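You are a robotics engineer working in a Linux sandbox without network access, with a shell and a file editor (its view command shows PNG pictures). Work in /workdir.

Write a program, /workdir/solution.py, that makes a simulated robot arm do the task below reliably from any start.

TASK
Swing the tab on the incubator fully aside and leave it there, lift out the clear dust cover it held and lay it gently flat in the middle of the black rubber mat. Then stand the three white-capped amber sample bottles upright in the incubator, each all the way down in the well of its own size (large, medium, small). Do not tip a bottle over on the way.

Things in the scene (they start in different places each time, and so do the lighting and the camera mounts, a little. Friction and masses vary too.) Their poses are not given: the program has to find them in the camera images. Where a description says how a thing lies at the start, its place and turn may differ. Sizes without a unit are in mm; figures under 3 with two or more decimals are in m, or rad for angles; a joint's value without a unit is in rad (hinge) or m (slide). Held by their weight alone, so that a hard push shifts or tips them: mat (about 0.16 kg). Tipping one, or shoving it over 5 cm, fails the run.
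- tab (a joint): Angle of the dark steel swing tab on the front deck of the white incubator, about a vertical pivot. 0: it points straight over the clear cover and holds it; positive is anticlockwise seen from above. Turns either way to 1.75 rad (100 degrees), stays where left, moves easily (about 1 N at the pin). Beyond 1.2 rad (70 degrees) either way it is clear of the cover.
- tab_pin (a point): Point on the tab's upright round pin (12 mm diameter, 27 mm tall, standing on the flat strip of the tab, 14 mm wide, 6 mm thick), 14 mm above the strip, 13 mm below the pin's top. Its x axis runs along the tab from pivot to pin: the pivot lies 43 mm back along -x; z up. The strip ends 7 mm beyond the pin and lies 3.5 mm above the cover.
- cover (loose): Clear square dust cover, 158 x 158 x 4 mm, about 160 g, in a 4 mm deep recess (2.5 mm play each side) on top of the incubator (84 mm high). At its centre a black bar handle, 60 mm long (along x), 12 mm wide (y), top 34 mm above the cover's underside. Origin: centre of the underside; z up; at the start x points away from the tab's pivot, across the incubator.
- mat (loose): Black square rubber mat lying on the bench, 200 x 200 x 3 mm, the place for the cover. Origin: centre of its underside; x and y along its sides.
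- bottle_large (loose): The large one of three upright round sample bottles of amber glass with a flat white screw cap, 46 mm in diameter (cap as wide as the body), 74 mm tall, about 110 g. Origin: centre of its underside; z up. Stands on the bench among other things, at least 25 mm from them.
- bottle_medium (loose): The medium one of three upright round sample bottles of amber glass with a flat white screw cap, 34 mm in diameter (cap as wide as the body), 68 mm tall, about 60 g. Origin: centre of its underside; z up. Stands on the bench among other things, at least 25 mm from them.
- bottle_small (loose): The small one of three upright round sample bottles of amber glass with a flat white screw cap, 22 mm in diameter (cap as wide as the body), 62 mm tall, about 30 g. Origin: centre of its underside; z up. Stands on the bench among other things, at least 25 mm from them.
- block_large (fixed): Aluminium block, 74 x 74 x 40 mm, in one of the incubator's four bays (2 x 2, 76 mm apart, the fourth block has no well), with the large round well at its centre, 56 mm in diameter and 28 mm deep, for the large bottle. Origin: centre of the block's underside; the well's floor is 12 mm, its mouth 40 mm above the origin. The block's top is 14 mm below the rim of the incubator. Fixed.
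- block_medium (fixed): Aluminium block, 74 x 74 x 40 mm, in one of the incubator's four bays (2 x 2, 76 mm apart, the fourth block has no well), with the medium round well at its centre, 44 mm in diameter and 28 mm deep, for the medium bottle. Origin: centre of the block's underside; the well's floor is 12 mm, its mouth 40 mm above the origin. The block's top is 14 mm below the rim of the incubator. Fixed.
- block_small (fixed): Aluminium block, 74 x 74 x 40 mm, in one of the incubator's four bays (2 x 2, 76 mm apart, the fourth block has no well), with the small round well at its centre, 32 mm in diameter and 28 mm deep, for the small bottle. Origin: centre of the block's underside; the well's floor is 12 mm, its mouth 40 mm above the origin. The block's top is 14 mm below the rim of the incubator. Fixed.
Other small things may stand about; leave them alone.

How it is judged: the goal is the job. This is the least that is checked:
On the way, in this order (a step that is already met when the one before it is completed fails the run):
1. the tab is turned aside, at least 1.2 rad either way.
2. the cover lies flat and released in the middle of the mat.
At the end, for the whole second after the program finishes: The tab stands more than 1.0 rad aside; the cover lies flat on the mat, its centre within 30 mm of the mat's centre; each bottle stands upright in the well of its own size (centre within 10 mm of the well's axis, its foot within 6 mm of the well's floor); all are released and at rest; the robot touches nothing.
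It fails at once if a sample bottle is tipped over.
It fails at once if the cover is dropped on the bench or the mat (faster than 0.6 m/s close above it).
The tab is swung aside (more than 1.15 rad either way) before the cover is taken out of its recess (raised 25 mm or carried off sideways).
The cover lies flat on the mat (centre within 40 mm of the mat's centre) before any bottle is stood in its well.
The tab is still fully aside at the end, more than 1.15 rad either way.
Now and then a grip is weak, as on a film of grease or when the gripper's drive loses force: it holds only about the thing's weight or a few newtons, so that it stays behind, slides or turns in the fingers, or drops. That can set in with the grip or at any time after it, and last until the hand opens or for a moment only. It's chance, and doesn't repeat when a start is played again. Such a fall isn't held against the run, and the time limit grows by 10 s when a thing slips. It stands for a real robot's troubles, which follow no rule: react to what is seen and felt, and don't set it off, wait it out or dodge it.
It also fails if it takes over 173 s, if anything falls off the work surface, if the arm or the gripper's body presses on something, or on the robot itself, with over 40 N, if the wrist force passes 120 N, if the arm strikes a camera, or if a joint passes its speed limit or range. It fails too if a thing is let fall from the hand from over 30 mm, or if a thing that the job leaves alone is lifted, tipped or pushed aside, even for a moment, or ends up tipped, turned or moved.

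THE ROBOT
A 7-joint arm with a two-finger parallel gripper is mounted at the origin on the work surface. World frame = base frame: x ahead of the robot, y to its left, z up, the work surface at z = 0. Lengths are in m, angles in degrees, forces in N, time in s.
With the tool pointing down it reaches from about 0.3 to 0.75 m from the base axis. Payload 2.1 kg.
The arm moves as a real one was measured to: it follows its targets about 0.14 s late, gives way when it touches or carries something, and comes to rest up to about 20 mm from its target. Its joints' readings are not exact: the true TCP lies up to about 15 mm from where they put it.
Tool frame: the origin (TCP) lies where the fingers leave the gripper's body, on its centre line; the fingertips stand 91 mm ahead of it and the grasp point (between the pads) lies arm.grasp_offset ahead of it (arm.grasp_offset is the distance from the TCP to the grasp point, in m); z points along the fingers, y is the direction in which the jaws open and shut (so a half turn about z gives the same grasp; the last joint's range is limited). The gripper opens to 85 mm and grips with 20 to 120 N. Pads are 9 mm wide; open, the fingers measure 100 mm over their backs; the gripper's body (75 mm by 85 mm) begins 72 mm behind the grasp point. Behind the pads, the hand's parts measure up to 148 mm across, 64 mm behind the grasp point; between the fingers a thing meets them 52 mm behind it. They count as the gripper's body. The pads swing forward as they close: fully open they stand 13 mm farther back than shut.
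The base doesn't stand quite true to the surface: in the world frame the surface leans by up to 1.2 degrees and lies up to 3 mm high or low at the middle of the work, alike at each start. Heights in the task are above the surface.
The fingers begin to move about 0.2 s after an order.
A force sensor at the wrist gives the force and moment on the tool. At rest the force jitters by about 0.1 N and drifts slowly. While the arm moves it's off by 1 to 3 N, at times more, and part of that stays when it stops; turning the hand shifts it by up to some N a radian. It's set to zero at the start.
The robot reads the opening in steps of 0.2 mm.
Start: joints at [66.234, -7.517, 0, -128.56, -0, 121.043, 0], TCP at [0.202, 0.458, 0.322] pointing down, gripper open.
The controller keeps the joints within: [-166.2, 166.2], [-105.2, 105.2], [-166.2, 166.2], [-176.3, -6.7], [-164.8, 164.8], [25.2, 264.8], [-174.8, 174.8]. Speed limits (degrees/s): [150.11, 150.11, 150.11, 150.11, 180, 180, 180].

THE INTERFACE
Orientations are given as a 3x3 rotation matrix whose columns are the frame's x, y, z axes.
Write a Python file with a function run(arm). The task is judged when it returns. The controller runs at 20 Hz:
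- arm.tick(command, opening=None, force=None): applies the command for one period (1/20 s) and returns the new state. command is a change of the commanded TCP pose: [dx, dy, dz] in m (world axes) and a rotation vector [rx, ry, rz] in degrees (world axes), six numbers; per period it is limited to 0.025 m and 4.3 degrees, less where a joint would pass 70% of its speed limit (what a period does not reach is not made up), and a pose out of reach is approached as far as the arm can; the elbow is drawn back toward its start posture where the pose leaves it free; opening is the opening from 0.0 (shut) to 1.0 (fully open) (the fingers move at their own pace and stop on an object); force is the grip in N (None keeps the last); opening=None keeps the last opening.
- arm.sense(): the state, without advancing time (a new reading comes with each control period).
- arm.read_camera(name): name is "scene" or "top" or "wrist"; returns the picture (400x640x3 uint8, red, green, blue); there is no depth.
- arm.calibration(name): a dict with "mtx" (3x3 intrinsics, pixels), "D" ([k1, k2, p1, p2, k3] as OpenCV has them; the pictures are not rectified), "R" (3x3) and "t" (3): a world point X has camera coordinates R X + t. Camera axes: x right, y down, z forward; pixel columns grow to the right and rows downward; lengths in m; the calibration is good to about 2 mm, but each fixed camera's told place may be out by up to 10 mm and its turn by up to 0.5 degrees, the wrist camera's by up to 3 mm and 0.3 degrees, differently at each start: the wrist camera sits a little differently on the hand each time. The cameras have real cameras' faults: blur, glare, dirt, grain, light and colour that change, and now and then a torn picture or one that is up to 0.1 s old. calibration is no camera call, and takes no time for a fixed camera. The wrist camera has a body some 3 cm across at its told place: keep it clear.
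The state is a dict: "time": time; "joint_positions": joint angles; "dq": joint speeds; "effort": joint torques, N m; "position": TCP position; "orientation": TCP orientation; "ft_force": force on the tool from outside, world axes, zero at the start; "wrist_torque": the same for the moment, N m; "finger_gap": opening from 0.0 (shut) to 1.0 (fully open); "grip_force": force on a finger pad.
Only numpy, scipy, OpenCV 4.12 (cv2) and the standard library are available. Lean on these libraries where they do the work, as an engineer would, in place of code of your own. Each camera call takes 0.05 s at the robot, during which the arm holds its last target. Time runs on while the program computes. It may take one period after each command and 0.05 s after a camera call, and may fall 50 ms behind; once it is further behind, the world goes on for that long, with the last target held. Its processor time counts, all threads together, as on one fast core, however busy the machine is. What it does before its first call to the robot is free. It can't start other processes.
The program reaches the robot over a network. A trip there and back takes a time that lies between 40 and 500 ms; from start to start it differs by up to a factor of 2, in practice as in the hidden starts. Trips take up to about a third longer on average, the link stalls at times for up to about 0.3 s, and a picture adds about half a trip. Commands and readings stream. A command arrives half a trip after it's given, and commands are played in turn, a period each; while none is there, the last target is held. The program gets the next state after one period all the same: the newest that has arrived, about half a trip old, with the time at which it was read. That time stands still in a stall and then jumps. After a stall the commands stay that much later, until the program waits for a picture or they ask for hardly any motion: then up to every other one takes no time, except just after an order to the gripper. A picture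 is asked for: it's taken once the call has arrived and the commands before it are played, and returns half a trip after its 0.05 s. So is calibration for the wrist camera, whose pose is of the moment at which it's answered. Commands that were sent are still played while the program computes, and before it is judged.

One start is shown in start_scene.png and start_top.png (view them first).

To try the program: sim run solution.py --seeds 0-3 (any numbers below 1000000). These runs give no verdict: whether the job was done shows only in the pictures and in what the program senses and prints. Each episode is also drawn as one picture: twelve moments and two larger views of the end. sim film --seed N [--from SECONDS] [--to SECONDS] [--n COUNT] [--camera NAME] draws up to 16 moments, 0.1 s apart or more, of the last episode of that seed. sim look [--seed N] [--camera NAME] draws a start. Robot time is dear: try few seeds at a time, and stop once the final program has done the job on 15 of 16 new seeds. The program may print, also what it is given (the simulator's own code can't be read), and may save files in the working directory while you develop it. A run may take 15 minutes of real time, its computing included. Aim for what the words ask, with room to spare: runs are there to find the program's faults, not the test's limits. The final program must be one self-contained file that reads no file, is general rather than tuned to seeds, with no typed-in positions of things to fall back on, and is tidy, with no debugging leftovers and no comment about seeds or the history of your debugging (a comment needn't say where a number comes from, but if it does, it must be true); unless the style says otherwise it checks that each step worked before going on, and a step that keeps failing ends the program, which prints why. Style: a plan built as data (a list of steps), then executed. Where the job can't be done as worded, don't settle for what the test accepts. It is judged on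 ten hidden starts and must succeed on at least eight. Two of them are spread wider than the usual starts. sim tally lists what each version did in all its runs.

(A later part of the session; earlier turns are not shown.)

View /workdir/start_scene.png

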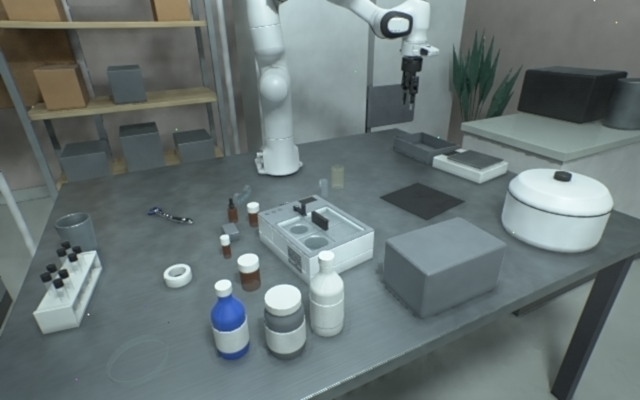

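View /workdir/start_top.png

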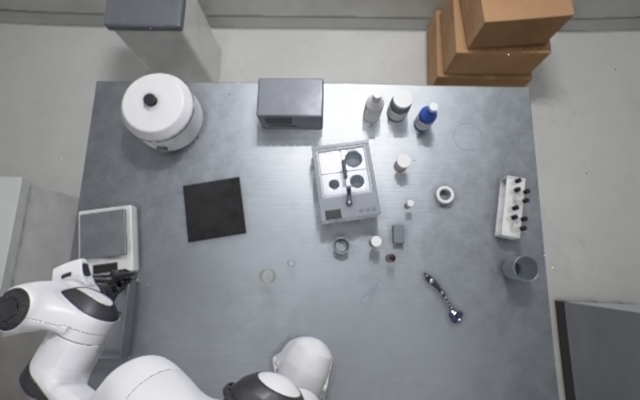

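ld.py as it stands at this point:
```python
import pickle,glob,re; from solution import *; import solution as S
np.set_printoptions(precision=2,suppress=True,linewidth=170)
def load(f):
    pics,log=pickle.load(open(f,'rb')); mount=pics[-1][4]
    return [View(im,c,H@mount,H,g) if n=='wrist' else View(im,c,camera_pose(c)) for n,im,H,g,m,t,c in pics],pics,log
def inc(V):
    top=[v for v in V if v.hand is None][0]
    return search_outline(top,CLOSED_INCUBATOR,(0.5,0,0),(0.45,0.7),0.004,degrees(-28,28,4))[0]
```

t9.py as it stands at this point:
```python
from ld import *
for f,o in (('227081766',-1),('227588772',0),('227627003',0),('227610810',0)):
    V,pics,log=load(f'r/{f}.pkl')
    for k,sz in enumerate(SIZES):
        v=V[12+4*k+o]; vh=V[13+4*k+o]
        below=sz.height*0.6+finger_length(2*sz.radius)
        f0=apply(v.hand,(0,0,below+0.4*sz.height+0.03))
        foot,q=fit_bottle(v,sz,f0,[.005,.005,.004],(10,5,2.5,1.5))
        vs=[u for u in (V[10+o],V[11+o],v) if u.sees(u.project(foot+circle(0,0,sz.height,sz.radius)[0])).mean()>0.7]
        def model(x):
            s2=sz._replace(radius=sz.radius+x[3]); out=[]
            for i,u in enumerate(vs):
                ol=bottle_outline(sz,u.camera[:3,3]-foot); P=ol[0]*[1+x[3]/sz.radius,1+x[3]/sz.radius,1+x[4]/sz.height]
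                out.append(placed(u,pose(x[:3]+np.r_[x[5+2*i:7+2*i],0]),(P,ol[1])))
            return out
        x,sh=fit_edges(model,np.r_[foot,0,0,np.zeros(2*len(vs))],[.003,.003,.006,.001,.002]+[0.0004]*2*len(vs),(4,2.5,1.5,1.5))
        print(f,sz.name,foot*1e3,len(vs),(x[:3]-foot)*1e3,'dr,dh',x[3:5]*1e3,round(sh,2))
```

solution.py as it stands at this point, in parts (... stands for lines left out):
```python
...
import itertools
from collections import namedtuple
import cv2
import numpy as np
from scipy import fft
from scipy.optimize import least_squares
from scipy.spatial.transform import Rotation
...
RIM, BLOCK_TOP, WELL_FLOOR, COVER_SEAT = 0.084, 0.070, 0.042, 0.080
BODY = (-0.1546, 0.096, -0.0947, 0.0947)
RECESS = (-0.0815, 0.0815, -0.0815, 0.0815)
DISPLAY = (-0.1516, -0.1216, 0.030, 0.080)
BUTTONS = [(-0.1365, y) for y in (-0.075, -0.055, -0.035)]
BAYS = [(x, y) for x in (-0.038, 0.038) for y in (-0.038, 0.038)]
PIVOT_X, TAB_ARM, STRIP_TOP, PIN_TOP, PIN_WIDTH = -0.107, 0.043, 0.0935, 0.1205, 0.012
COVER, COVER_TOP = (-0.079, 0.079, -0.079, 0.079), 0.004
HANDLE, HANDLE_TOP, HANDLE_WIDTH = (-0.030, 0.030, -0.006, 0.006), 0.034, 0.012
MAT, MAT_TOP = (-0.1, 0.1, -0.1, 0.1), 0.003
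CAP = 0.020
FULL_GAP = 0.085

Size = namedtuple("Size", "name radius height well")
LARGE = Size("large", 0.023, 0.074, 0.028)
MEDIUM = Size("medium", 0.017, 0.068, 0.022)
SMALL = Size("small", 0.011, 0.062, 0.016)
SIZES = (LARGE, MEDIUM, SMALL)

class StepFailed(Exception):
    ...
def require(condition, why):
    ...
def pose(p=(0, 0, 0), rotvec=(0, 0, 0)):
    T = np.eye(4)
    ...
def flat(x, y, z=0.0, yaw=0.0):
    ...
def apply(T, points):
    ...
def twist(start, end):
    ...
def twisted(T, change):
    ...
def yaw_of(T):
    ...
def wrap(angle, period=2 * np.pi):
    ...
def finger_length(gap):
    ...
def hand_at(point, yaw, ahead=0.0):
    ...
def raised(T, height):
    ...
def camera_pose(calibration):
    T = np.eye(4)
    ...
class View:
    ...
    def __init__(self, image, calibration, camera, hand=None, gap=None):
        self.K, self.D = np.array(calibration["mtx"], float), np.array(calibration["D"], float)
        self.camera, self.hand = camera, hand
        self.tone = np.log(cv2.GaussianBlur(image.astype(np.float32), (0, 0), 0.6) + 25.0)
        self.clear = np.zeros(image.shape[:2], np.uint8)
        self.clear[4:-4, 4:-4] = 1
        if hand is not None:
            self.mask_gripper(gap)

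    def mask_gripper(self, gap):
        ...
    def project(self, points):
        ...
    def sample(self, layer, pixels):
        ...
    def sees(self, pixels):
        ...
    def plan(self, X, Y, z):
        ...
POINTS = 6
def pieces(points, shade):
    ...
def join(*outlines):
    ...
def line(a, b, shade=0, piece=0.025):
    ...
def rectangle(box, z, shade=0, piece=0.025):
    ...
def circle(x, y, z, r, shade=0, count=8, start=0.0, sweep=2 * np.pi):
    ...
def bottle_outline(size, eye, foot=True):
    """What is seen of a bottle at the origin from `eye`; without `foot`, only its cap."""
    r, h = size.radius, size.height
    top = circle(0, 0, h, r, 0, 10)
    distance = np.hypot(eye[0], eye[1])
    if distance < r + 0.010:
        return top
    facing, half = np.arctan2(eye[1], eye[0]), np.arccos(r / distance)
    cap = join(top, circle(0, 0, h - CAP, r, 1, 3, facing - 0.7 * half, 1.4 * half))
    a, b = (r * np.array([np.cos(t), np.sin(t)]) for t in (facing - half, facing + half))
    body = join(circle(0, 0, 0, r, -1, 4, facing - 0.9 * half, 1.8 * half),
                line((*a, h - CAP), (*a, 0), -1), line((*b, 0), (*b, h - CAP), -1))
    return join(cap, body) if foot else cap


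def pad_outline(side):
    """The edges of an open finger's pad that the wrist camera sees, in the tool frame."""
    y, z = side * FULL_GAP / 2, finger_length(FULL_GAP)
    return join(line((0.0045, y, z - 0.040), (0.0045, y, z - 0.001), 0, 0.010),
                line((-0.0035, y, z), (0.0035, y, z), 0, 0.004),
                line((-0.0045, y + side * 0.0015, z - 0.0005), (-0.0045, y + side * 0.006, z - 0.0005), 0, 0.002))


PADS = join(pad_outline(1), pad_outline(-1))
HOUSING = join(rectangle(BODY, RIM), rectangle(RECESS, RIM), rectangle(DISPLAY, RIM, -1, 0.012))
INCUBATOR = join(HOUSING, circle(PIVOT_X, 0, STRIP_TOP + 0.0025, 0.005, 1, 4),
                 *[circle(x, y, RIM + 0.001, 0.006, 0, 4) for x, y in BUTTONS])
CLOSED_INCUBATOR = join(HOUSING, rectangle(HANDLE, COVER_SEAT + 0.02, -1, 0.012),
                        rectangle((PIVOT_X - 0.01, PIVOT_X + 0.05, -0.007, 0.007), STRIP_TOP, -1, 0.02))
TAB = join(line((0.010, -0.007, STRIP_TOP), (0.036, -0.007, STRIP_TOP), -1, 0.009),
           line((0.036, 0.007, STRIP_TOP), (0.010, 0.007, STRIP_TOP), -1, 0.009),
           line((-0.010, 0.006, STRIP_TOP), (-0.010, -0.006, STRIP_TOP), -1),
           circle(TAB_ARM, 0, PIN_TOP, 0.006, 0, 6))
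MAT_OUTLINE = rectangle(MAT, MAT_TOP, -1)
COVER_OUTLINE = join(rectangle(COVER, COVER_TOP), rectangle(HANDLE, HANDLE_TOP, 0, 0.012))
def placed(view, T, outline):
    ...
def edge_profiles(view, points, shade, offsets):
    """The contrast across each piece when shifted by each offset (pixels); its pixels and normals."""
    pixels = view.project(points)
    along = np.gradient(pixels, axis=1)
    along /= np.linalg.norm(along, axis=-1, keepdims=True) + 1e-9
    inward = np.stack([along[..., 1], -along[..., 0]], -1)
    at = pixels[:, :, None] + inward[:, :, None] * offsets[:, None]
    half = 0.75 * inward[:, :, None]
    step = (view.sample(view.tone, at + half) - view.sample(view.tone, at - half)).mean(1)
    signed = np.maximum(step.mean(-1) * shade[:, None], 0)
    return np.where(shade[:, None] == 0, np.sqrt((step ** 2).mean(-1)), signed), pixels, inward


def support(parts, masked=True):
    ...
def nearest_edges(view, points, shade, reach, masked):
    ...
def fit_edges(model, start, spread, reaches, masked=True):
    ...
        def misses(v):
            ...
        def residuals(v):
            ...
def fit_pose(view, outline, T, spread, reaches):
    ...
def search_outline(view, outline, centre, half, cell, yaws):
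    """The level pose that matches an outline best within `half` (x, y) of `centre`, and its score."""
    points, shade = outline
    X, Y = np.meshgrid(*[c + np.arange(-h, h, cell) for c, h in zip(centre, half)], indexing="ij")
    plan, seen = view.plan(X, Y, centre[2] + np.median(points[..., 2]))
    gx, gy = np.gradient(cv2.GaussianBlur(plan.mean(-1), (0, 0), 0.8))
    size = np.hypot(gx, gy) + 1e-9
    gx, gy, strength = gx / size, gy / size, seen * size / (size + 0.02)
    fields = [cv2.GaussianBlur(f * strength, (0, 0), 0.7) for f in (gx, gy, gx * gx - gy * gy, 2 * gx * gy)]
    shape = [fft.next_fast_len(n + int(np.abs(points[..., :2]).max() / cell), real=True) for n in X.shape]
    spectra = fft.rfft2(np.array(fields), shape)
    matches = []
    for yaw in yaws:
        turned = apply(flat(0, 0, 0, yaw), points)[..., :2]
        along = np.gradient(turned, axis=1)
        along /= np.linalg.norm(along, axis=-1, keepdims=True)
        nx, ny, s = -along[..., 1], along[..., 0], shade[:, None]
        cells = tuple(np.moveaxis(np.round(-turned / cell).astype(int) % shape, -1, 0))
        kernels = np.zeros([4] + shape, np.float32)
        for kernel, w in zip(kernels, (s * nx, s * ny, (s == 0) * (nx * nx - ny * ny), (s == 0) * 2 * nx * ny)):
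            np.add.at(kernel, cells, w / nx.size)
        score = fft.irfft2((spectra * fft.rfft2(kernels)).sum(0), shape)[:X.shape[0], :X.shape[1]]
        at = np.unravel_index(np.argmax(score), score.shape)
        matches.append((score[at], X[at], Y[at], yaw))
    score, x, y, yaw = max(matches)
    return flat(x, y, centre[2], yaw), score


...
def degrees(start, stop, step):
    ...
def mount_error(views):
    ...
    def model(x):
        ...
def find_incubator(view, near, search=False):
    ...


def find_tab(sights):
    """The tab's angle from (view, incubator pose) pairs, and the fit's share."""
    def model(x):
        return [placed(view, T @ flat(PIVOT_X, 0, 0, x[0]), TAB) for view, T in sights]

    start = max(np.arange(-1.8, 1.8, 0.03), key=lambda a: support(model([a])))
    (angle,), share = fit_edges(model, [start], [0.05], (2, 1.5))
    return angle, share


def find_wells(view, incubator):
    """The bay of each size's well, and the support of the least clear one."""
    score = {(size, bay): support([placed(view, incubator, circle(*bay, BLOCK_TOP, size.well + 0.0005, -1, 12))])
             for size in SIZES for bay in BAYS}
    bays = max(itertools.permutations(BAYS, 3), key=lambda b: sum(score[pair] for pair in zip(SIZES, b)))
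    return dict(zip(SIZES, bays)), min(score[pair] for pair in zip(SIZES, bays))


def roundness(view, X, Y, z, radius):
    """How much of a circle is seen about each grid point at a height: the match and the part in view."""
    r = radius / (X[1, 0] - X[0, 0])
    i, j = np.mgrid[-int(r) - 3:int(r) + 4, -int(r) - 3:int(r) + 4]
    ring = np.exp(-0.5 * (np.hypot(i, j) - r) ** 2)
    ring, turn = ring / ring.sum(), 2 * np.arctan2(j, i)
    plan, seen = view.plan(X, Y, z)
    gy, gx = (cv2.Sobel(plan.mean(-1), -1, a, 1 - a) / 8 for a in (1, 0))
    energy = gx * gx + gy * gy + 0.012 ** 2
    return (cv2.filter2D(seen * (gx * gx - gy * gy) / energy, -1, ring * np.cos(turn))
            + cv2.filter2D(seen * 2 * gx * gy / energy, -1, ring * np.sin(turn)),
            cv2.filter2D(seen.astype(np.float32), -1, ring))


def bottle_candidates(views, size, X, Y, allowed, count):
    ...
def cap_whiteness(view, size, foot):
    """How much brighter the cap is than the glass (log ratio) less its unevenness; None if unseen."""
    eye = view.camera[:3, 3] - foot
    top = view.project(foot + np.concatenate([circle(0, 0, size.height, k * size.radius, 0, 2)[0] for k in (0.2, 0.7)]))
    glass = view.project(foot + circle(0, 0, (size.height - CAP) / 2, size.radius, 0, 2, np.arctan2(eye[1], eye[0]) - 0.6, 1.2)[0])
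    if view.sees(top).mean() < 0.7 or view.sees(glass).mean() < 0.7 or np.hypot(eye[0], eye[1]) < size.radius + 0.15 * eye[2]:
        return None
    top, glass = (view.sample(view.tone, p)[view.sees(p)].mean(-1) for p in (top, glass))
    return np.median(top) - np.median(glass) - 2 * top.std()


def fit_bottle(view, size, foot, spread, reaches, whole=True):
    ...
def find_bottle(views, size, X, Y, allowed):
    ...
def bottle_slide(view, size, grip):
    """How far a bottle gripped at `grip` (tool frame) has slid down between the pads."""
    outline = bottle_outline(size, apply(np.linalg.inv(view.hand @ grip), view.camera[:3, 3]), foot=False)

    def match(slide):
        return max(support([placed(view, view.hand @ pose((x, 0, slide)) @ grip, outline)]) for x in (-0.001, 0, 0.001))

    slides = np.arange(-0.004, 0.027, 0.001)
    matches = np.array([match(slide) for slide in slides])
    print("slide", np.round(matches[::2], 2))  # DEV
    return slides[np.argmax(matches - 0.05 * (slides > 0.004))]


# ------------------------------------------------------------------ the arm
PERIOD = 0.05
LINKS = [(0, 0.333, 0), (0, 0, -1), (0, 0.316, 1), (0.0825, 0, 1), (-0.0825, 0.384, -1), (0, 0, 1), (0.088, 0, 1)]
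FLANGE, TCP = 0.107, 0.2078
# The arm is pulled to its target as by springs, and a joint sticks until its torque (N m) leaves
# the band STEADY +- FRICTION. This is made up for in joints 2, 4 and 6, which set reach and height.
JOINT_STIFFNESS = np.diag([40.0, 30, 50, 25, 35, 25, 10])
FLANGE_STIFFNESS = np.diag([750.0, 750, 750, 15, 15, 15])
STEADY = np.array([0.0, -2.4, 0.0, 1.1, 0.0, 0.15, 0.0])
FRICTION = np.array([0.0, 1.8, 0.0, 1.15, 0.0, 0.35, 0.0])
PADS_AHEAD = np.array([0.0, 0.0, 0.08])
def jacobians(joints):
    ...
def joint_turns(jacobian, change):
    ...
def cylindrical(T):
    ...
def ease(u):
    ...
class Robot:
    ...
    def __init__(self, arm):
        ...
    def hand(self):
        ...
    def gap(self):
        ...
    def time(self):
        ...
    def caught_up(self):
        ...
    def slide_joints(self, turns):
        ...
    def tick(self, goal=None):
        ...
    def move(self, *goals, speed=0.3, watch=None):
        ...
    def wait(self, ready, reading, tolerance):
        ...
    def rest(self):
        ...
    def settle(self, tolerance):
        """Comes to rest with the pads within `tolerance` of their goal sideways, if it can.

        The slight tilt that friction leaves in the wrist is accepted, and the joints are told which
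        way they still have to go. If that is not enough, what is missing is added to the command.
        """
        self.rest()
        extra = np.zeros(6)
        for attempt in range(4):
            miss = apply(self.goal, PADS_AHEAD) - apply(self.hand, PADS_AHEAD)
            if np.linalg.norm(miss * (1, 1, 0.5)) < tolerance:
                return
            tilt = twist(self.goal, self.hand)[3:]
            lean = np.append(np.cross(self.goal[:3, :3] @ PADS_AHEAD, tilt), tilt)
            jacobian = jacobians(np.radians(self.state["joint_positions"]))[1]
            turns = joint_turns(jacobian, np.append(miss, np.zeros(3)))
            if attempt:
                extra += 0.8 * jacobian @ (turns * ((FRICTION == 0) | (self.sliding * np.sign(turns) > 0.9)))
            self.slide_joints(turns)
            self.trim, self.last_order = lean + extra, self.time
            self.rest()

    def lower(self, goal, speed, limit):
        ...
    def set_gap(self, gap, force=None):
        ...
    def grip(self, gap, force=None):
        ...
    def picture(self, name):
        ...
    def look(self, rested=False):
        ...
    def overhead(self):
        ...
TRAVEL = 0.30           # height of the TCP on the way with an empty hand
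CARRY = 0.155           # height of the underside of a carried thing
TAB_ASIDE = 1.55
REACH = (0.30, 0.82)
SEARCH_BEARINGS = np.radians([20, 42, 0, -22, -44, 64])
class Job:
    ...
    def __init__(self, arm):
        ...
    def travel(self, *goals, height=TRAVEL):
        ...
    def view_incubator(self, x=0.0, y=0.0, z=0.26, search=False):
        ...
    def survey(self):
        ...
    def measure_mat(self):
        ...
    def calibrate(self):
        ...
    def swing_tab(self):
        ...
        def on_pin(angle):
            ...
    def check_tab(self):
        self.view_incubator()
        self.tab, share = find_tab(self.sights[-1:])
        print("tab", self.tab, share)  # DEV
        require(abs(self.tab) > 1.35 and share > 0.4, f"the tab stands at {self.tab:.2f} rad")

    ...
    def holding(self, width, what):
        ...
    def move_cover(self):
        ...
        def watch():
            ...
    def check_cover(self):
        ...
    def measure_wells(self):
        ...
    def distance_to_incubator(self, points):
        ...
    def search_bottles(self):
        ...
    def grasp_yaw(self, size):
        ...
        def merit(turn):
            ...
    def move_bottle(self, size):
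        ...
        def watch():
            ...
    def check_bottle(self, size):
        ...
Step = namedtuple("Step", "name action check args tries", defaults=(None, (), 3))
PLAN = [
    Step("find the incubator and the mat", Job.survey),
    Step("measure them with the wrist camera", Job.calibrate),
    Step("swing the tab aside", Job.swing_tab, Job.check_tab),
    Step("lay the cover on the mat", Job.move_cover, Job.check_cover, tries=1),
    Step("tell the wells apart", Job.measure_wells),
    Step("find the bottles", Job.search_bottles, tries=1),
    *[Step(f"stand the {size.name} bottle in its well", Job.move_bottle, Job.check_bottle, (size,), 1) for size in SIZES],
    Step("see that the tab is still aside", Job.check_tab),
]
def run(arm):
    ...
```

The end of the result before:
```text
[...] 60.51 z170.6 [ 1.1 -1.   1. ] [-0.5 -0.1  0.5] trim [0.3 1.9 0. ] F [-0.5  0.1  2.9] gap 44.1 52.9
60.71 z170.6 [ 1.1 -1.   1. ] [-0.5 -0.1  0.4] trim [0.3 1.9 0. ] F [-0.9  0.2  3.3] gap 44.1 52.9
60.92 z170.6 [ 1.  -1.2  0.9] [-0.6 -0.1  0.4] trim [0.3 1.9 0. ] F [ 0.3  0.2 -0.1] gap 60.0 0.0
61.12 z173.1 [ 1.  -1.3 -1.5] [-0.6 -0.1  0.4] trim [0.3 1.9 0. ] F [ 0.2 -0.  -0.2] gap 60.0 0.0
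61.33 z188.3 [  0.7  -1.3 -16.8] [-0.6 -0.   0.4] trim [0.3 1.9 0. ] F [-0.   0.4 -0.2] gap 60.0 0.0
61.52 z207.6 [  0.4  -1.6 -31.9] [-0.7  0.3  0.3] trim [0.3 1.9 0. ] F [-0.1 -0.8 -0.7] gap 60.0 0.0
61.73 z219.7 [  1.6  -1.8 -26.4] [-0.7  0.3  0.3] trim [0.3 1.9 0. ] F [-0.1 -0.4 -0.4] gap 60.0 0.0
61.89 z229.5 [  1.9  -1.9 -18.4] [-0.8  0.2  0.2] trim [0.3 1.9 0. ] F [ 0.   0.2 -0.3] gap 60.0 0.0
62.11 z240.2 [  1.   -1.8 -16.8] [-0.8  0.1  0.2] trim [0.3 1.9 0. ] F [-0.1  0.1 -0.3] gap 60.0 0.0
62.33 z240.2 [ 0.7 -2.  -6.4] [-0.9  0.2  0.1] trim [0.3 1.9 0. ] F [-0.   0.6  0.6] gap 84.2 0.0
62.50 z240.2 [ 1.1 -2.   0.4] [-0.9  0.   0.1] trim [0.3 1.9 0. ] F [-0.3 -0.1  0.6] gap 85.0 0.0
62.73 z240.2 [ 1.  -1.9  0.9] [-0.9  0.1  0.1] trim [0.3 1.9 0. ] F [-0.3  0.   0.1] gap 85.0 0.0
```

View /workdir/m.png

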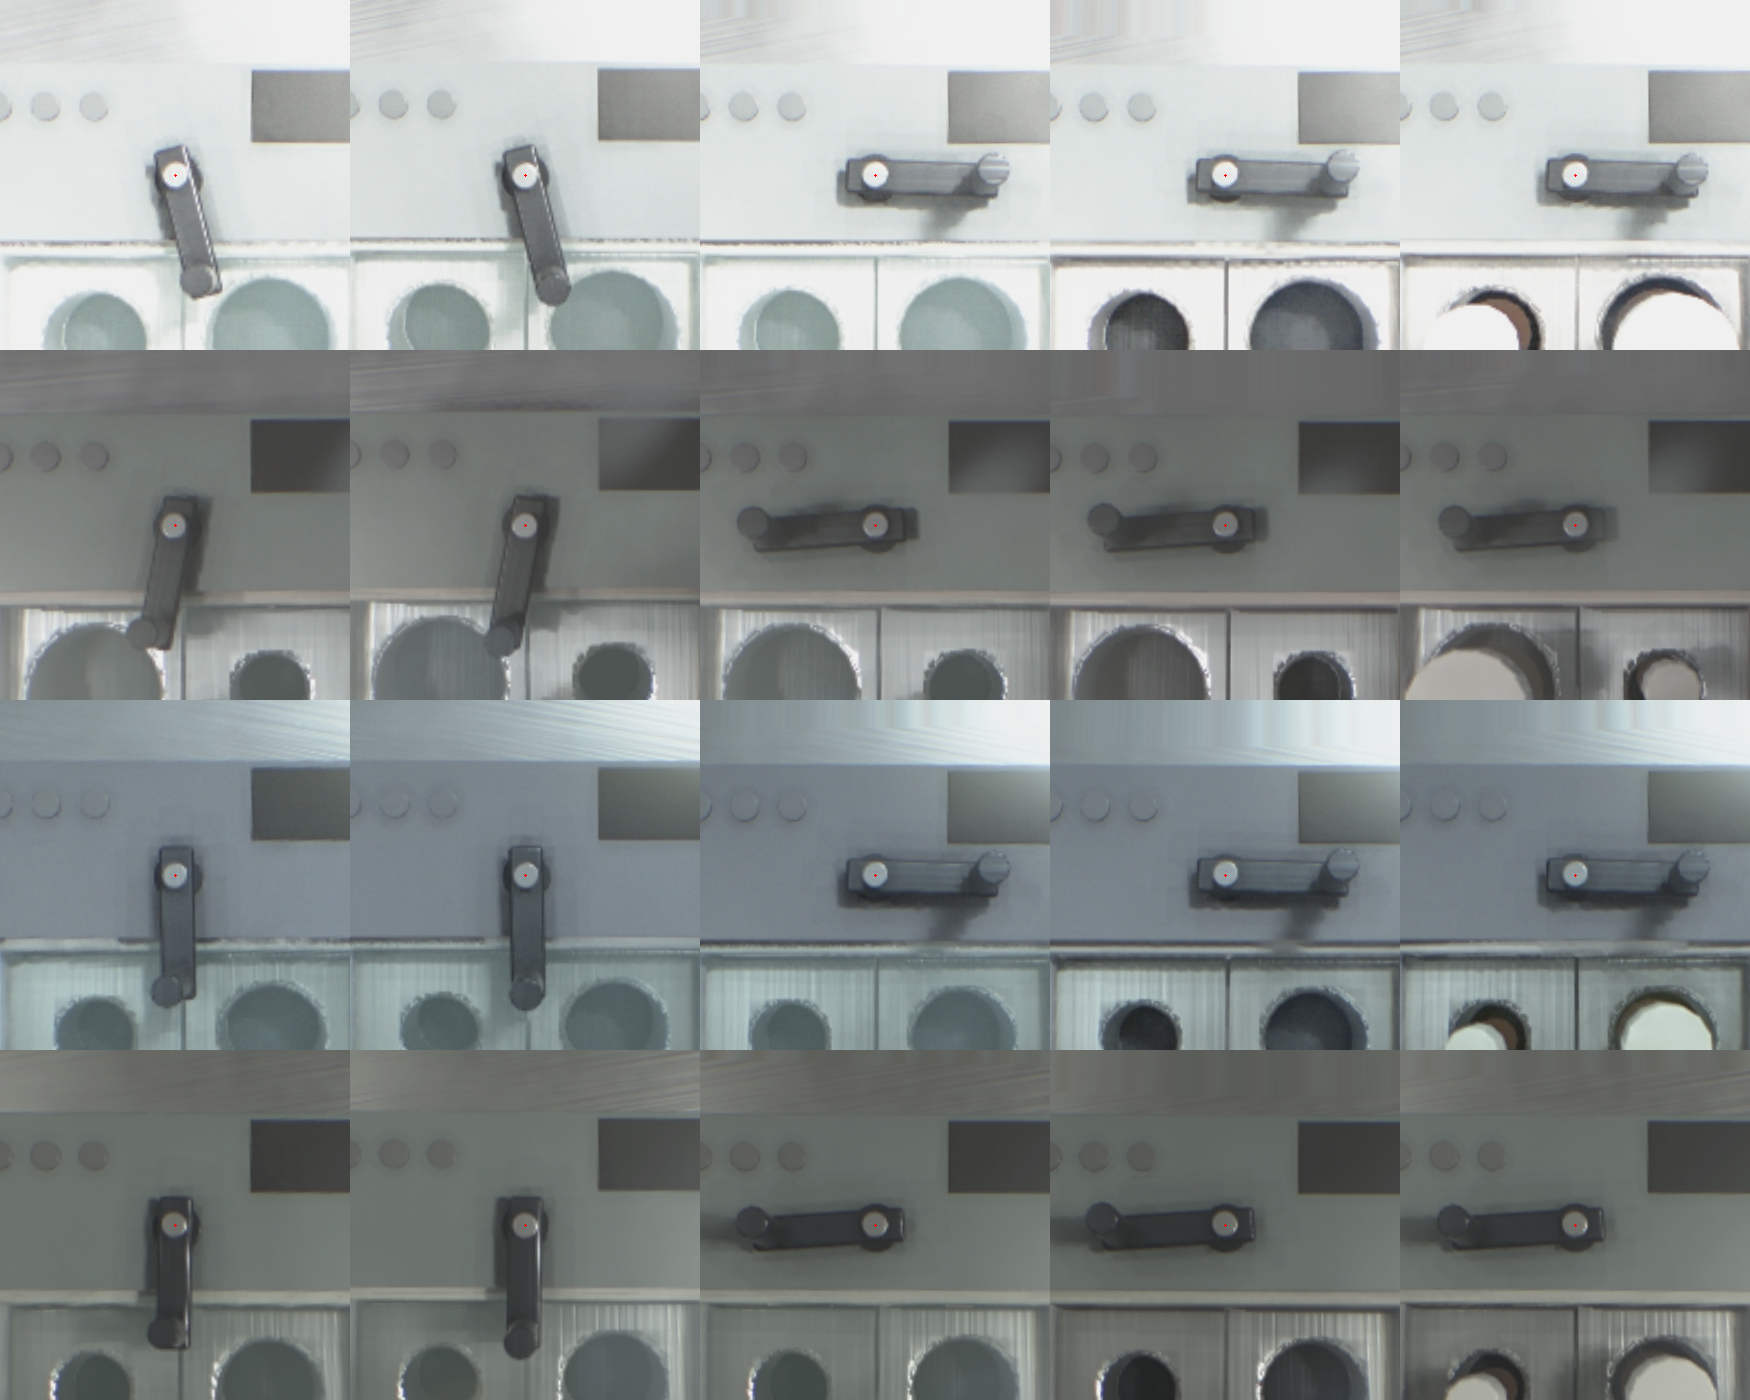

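```bash
cd /workdir; python - <<'E'
s=open('solution.py').read()
def between(a,b,new):
    global s
    i=s.index(a); j=s.index(b,i); s=s[:i]+new+s[j:]
s=s.replace('''        self.tone = np.log(cv2.GaussianBlur(image.astype(np.float32), (0, 0), 0.6) + 25.0)
''','''        self.light = cv2.GaussianBlur(image.astype(np.float32), (0, 0), 0.6) + 25.0
        self.tone = np.log(self.light.mean(-1))
''')
s=s.replace('''    step = (view.sample(view.tone, at + half) - view.sample(view.tone, at - half)).mean(1)
''','''    inside, outside = (view.sample(view.light, at + side).mean(1) for side in (half, -half))
    step = 2 * (inside - outside) / (inside + outside).mean(1, keepdims=True)
''')
s=s.replace('GaussianBlur(plan.mean(-1)','GaussianBlur(plan').replace('Sobel(plan.mean(-1)','Sobel(plan').replace('[view.sees(p)].mean(-1) for p','[view.sees(p)] for p')
s=s.replace('r, h = size.radius, size.height\n    top','r, h = FACETED * size.radius, size.height\n    top')
s=s.replace('CAP = 0.020\n','CAP = 0.020\nFACETED = 0.987         # the bottles look this much slimmer than their nominal size\n')
between('    start = max(np.arange(-1.8','def find_wells','''    def darkness(angle):
        """How much darker the strip is than what lies on either side of it."""
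        lanes = np.array([[(x, y, STRIP_TOP) for x in np.linspace(0.014, 0.044, 12)]
                          for y in (-0.011, -0.004, 0.0, 0.004, 0.011)])
        tones = np.mean([view.sample(view.tone, view.project(apply(T @ flat(PIVOT_X, 0, 0, angle), lanes))).mean(1)
                         for view, T in sights], 0)
        return tones[[0, -1]].mean() - tones[1:-1].mean()

    start = max(np.arange(-1.8, 1.8, 0.03), key=lambda a: 2 * darkness(a) + support(model([a])))
    (angle,), _ = fit_edges(model, [start], [0.05], (2, 1.5))
    return angle, darkness(angle)


''')
s=s.replace('pairs, and the fit\'s share."""\n    def model(x):\n        return [placed(view, T @ flat(PIVOT','pairs, and how dark it stands out there."""\n    def model(x):\n        return [placed(view, T @ flat(PIVOT')
s=s.replace('line((-0.010, 0.006, STRIP_TOP), (-0.010, -0.006, STRIP_TOP), -1)','line((-0.0115, 0.006, STRIP_TOP), (-0.0115, -0.006, STRIP_TOP), -1)')
between('    outline = bottle_outline(size, apply(np.linalg.inv(view.hand @ grip)','# ------------------------------------------------------------------ the arm','''    r, h = FACETED * size.radius, size.height
    eye = apply(np.linalg.inv(view.hand @ grip), view.camera[:3, 3])
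    start = np.arctan2(eye[1], eye[0]) - 0.7
    outline = join(circle(0, 0, h - CAP, r, 1, 4, start, 1.4), circle(0, 0, h, r, 0, 2, start, 1.4),
                   circle(0, 0, h, r, 0, 4, start + np.pi, 1.4))

    def match(slide):
        return max(support([placed(view, view.hand @ pose((x, y, slide)) @ grip, outline)], masked=False)
                   for x in (-0.0006, 0, 0.0006) for y in (-0.001, 0.001))

    slides = np.arange(-0.005, 0.4 * h, 0.001)
    matches = np.array([match(slide) for slide in slides])
    print("slide", np.round(matches[::2], 2))  # DEV
    return slides[np.argmax(matches - 0.05 * (slides > 0.005))]


''')
s=s.replace('abs(self.tab) > 1.35 and share > 0.4','abs(self.tab) > 1.35 and share > 0.03')
s=s.replace('np.linalg.norm(miss * (1, 1, 0.5)) < tolerance','np.linalg.norm(miss @ self.goal[:3, :3] * (1, 0.7, 0.3)) < tolerance')
open('solution.py','w').write(s)
E
cat > t9.py <<'E'
from ld import *
old={'227081766':[(0.8,-0.4),(0.4,-9),(-2.8,3.7)],'227588772':[(0.4,-4.4),(-1.3,-9.2),(-5.9,-6.9)],'227627003':[(4.5,-3.8),(-3.2,-7),(-3.8,-3.9)],'227610810':[(1.6,-2.4),(-4.9,-6.8),(-1.5,-3.2)]}
for f,o in (('227081766',-1),('227588772',0),('227627003',0),('227610810',0)):
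    V,pics,log=load(f'r/{f}.pkl'); T=inc(V)
    print(mount_error([V[i+o] for i in (2,3,4)]))
    for i in (3,4,5,9,24):
        v=V[i+o]; T,sh=find_incubator(v,T,i==3); print('  ',T[:3,3]*1e3,round(sh,2),np.array(find_tab([(v,T)])))
    for k,sz in enumerate(SIZES):
        v=V[12+4*k+o]; vh=V[13+4*k+o]
        below=sz.height*0.6+finger_length(2*sz.radius)
        f0=apply(v.hand,(0,0,below+0.4*sz.height+0.03)); 
        f0=min([fit_bottle(v,sz,f0+[a,b,c],[.005,.005,.004],(10,5,2.5,1.5)) for a in(-.004,.004) for b in(-.004,.004) for c in (0.005,)],key=lambda r:-r[1])[0]
        foot,q=fit_bottle(v,sz,f0,[.005,.005,.004],(2.5,1.5))
        print(f,sz.name,foot*1e3,round(q,2),'contact err',round(old[f][k][1]+foot[2]*1e3-old[f][k][0],1))
        g=np.linalg.inv(raised(vh.hand,-0.014))@flat(*foot,yaw_of(vh.hand)); g[1,3]=0
        print(bottle_slide(vh,sz,g),bottle_slide(V[14+4*k+o],sz,g))
E
python t9.py
```

```text
(array([0., 0., 0.]), np.float64(0.8958333333333334))
   [597.65  88.27  -1.76] 0.85 [0.26 0.31]
   [598.07  88.45  -0.64] 0.86 [0.25 0.38]
   [597.81  88.14  -1.04] 0.82 [1.43 0.31]
   [596.94  88.76  -2.65] 0.84 [1.4  0.29]
   [597.83  88.03  -1.16] 0.82 [1.39 0.34]
227081766 large [ 369.12 -323.86    2.65] 0.52 contact err 1.4
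slide [0.12 0.21 0.39 0.61 0.63 0.6  0.47 0.41 0.33 0.22 0.19 0.21 0.27 0.32 0.35 0.36 0.35 0.35]
slide [0.25 0.34 0.48 0.59 0.6  0.57 0.48 0.47 0.41 0.22 0.21 0.22 0.27 0.28 0.29 0.28 0.27 0.25]
0.002 0.002
227081766 medium [ 686.27 -226.89    2.24] 0.53 contact err -7.2
slide [0.1  0.19 0.43 0.53 0.51 0.47 0.4  0.4  0.34 0.24 0.19 0.2  0.23 0.23 0.22 0.21 0.21]
slide [0.14 0.28 0.55 0.64 0.62 0.57 0.52 0.48 0.33 0.22 0.26 0.28 0.33 0.33 0.31 0.3  0.27]
0.001 0.001
227081766 small [ 573.1  -230.43   -1.91] 0.54 contact err 4.6
slide [0.58 0.6  0.6  0.54 0.45 0.3  0.21 0.22 0.23 0.23 0.22 0.21 0.2  0.19 0.17]
slide [0.51 0.57 0.57 0.53 0.41 0.29 0.18 0.22 0.24 0.28 0.29 0.3  0.28 0.26 0.23]
-0.001 -0.003
(array([0., 0., 0.]), np.float64(0.8958333333333334))
   [629.64  35.26   0.46] 0.83 [-0.18  0.15]
   [629.34  34.44   1.09] 0.9 [-0.18  0.24]
   [629.16  34.34   0.57] 0.81 [-1.48  0.29]
   [629.25  35.44   0.6 ] 0.84 [-1.48  0.28]
   [629.73  34.67   1.07] 0.8 [-1.49  0.28]
227588772 large [ 401.71 -328.96    2.82] 0.64 contact err -2.0
slide [0.28 0.38 0.49 0.49 0.46 0.37 0.31 0.23 0.22 0.23 0.24 0.28 0.31 0.31 0.31 0.32 0.33 0.3 ]
slide [0.53 0.67 0.72 0.72 0.68 0.48 0.44 0.33 0.23 0.23 0.3  0.38 0.38 0.37 0.35 0.31 0.3  0.24]
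0.0 -0.001
227588772 medium [ 655.58 -264.22    0.34] 0.6 contact err -7.6
slide [0.5  0.58 0.58 0.54 0.45 0.39 0.29 0.21 0.15 0.15 0.17 0.17 0.18 0.17 0.17 0.16 0.13]
slide [0.68 0.71 0.7  0.63 0.55 0.44 0.28 0.23 0.16 0.17 0.2  0.21 0.22 0.22 0.2  0.17 0.12]
-0.002 -0.003
227588772 small [ 442.93 -382.53   -8.42] 0.61 contact err -9.4
slide [0.62 0.62 0.49 0.28 0.24 0.19 0.19 0.19 0.19 0.25 0.25 0.27 0.26 0.25 0.22]
slide [0.78 0.76 0.68 0.47 0.4  0.29 0.17 0.18 0.16 0.19 0.22 0.22 0.24 0.24 0.23]
-0.005 -0.005
(array([0., 0., 0.]), np.float64(0.9791666666666666))
   [600.26 130.5   -3.  ] 0.86 [0.03 0.23]
   [600.36 129.96  -2.17] 0.84 [0.04 0.26]
   [601.17 129.24  -1.66] 0.85 [1.34 0.25]
   [600.05 129.93  -3.32] 0.84 [1.31 0.27]
   [600.34 128.95  -3.23] 0.81 [1.34 0.26]
227627003 large [ 569.61 -433.52    6.29] 0.58 contact err -2.0
slide [0.36 0.5  0.65 0.66 0.61 0.47 0.43 0.36 0.2  0.17 0.2  0.25 0.28 0.29 0.29 0.29 0.29 0.26]
slide [0.39 0.6  0.76 0.76 0.74 0.62 0.58 0.49 0.25 0.22 0.21 0.25 0.29 0.29 0.29 0.28 0.27 0.24]
0.0 0.0
227627003 medium [ 355.56 -361.88   -2.48] 0.58 contact err -6.3
slide [0.64 0.63 0.48 0.4  0.28 0.18 0.19 0.25 0.29 0.31 0.31 0.31 0.3  0.28 0.22 0.16 0.11]
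slide [0.71 0.71 0.68 0.54 0.33 0.18 0.2  0.26 0.29 0.28 0.28 0.27 0.27 0.24 0.2  0.17 0.21]
-0.005 -0.004
227627003 small [ 457.63 -393.64   -3.35] 0.61 contact err -3.5
slide [0.7  0.68 0.57 0.52 0.42 0.34 0.35 0.35 0.34 0.3  0.28 0.28 0.27 0.25 0.21]
slide [0.78 0.77 0.65 0.55 0.45 0.3  0.24 0.22 0.22 0.29 0.3  0.3  0.29 0.28 0.28]
-0.004 -0.005
(array([ 0., -0.,  0.]), np.float64(0.875))
   [593.53  95.79  -2.48] 0.82 [-0.02  0.29]
   [593.92  94.63  -1.31] 0.87 [-0.02  0.3 ]
   [593.95  94.03  -1.57] 0.84 [-1.5   0.38]
   [593.31  95.31  -3.13] 0.84 [-1.52  0.38]
   [593.34  94.41  -2.81] 0.81 [-1.51  0.38]
227610810 large [ 630.64 -225.29    3.55] 0.59 contact err -0.4
slide [0.43 0.59 0.66 0.64 0.55 0.56 0.44 0.28 0.21 0.16 0.2  0.21 0.21 0.21 0.21 0.2  0.15 0.11]
slide [0.48 0.7  0.76 0.74 0.6  0.57 0.43 0.31 0.29 0.23 0.23 0.22 0.22 0.23 0.23 0.23 0.21 0.2 ]
-0.001 -0.001
227610810 medium [ 370.34 -291.38   -3.29] 0.6 contact err -5.2
slide [0.62 0.6  0.57 0.46 0.26 0.11 0.15 0.2  0.23 0.24 0.24 0.23 0.23 0.21 0.15 0.12 0.11]
slide [0.73 0.72 0.63 0.51 0.22 0.11 0.15 0.21 0.25 0.25 0.26 0.26 0.26 0.24 0.16 0.18 0.23]
-0.005 -0.005
227610810 small [ 563.99 -439.3     0.61] 0.57 contact err -1.1
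slide [0.69 0.68 0.56 0.4  0.26 0.19 0.19 0.19 0.2  0.26 0.28 0.29 0.3  0.27 0.26]
slide [0.74 0.72 0.6  0.44 0.32 0.26 0.21 0.21 0.25 0.28 0.29 0.29 0.29 0.28 0.31]
-0.005 -0.005
```

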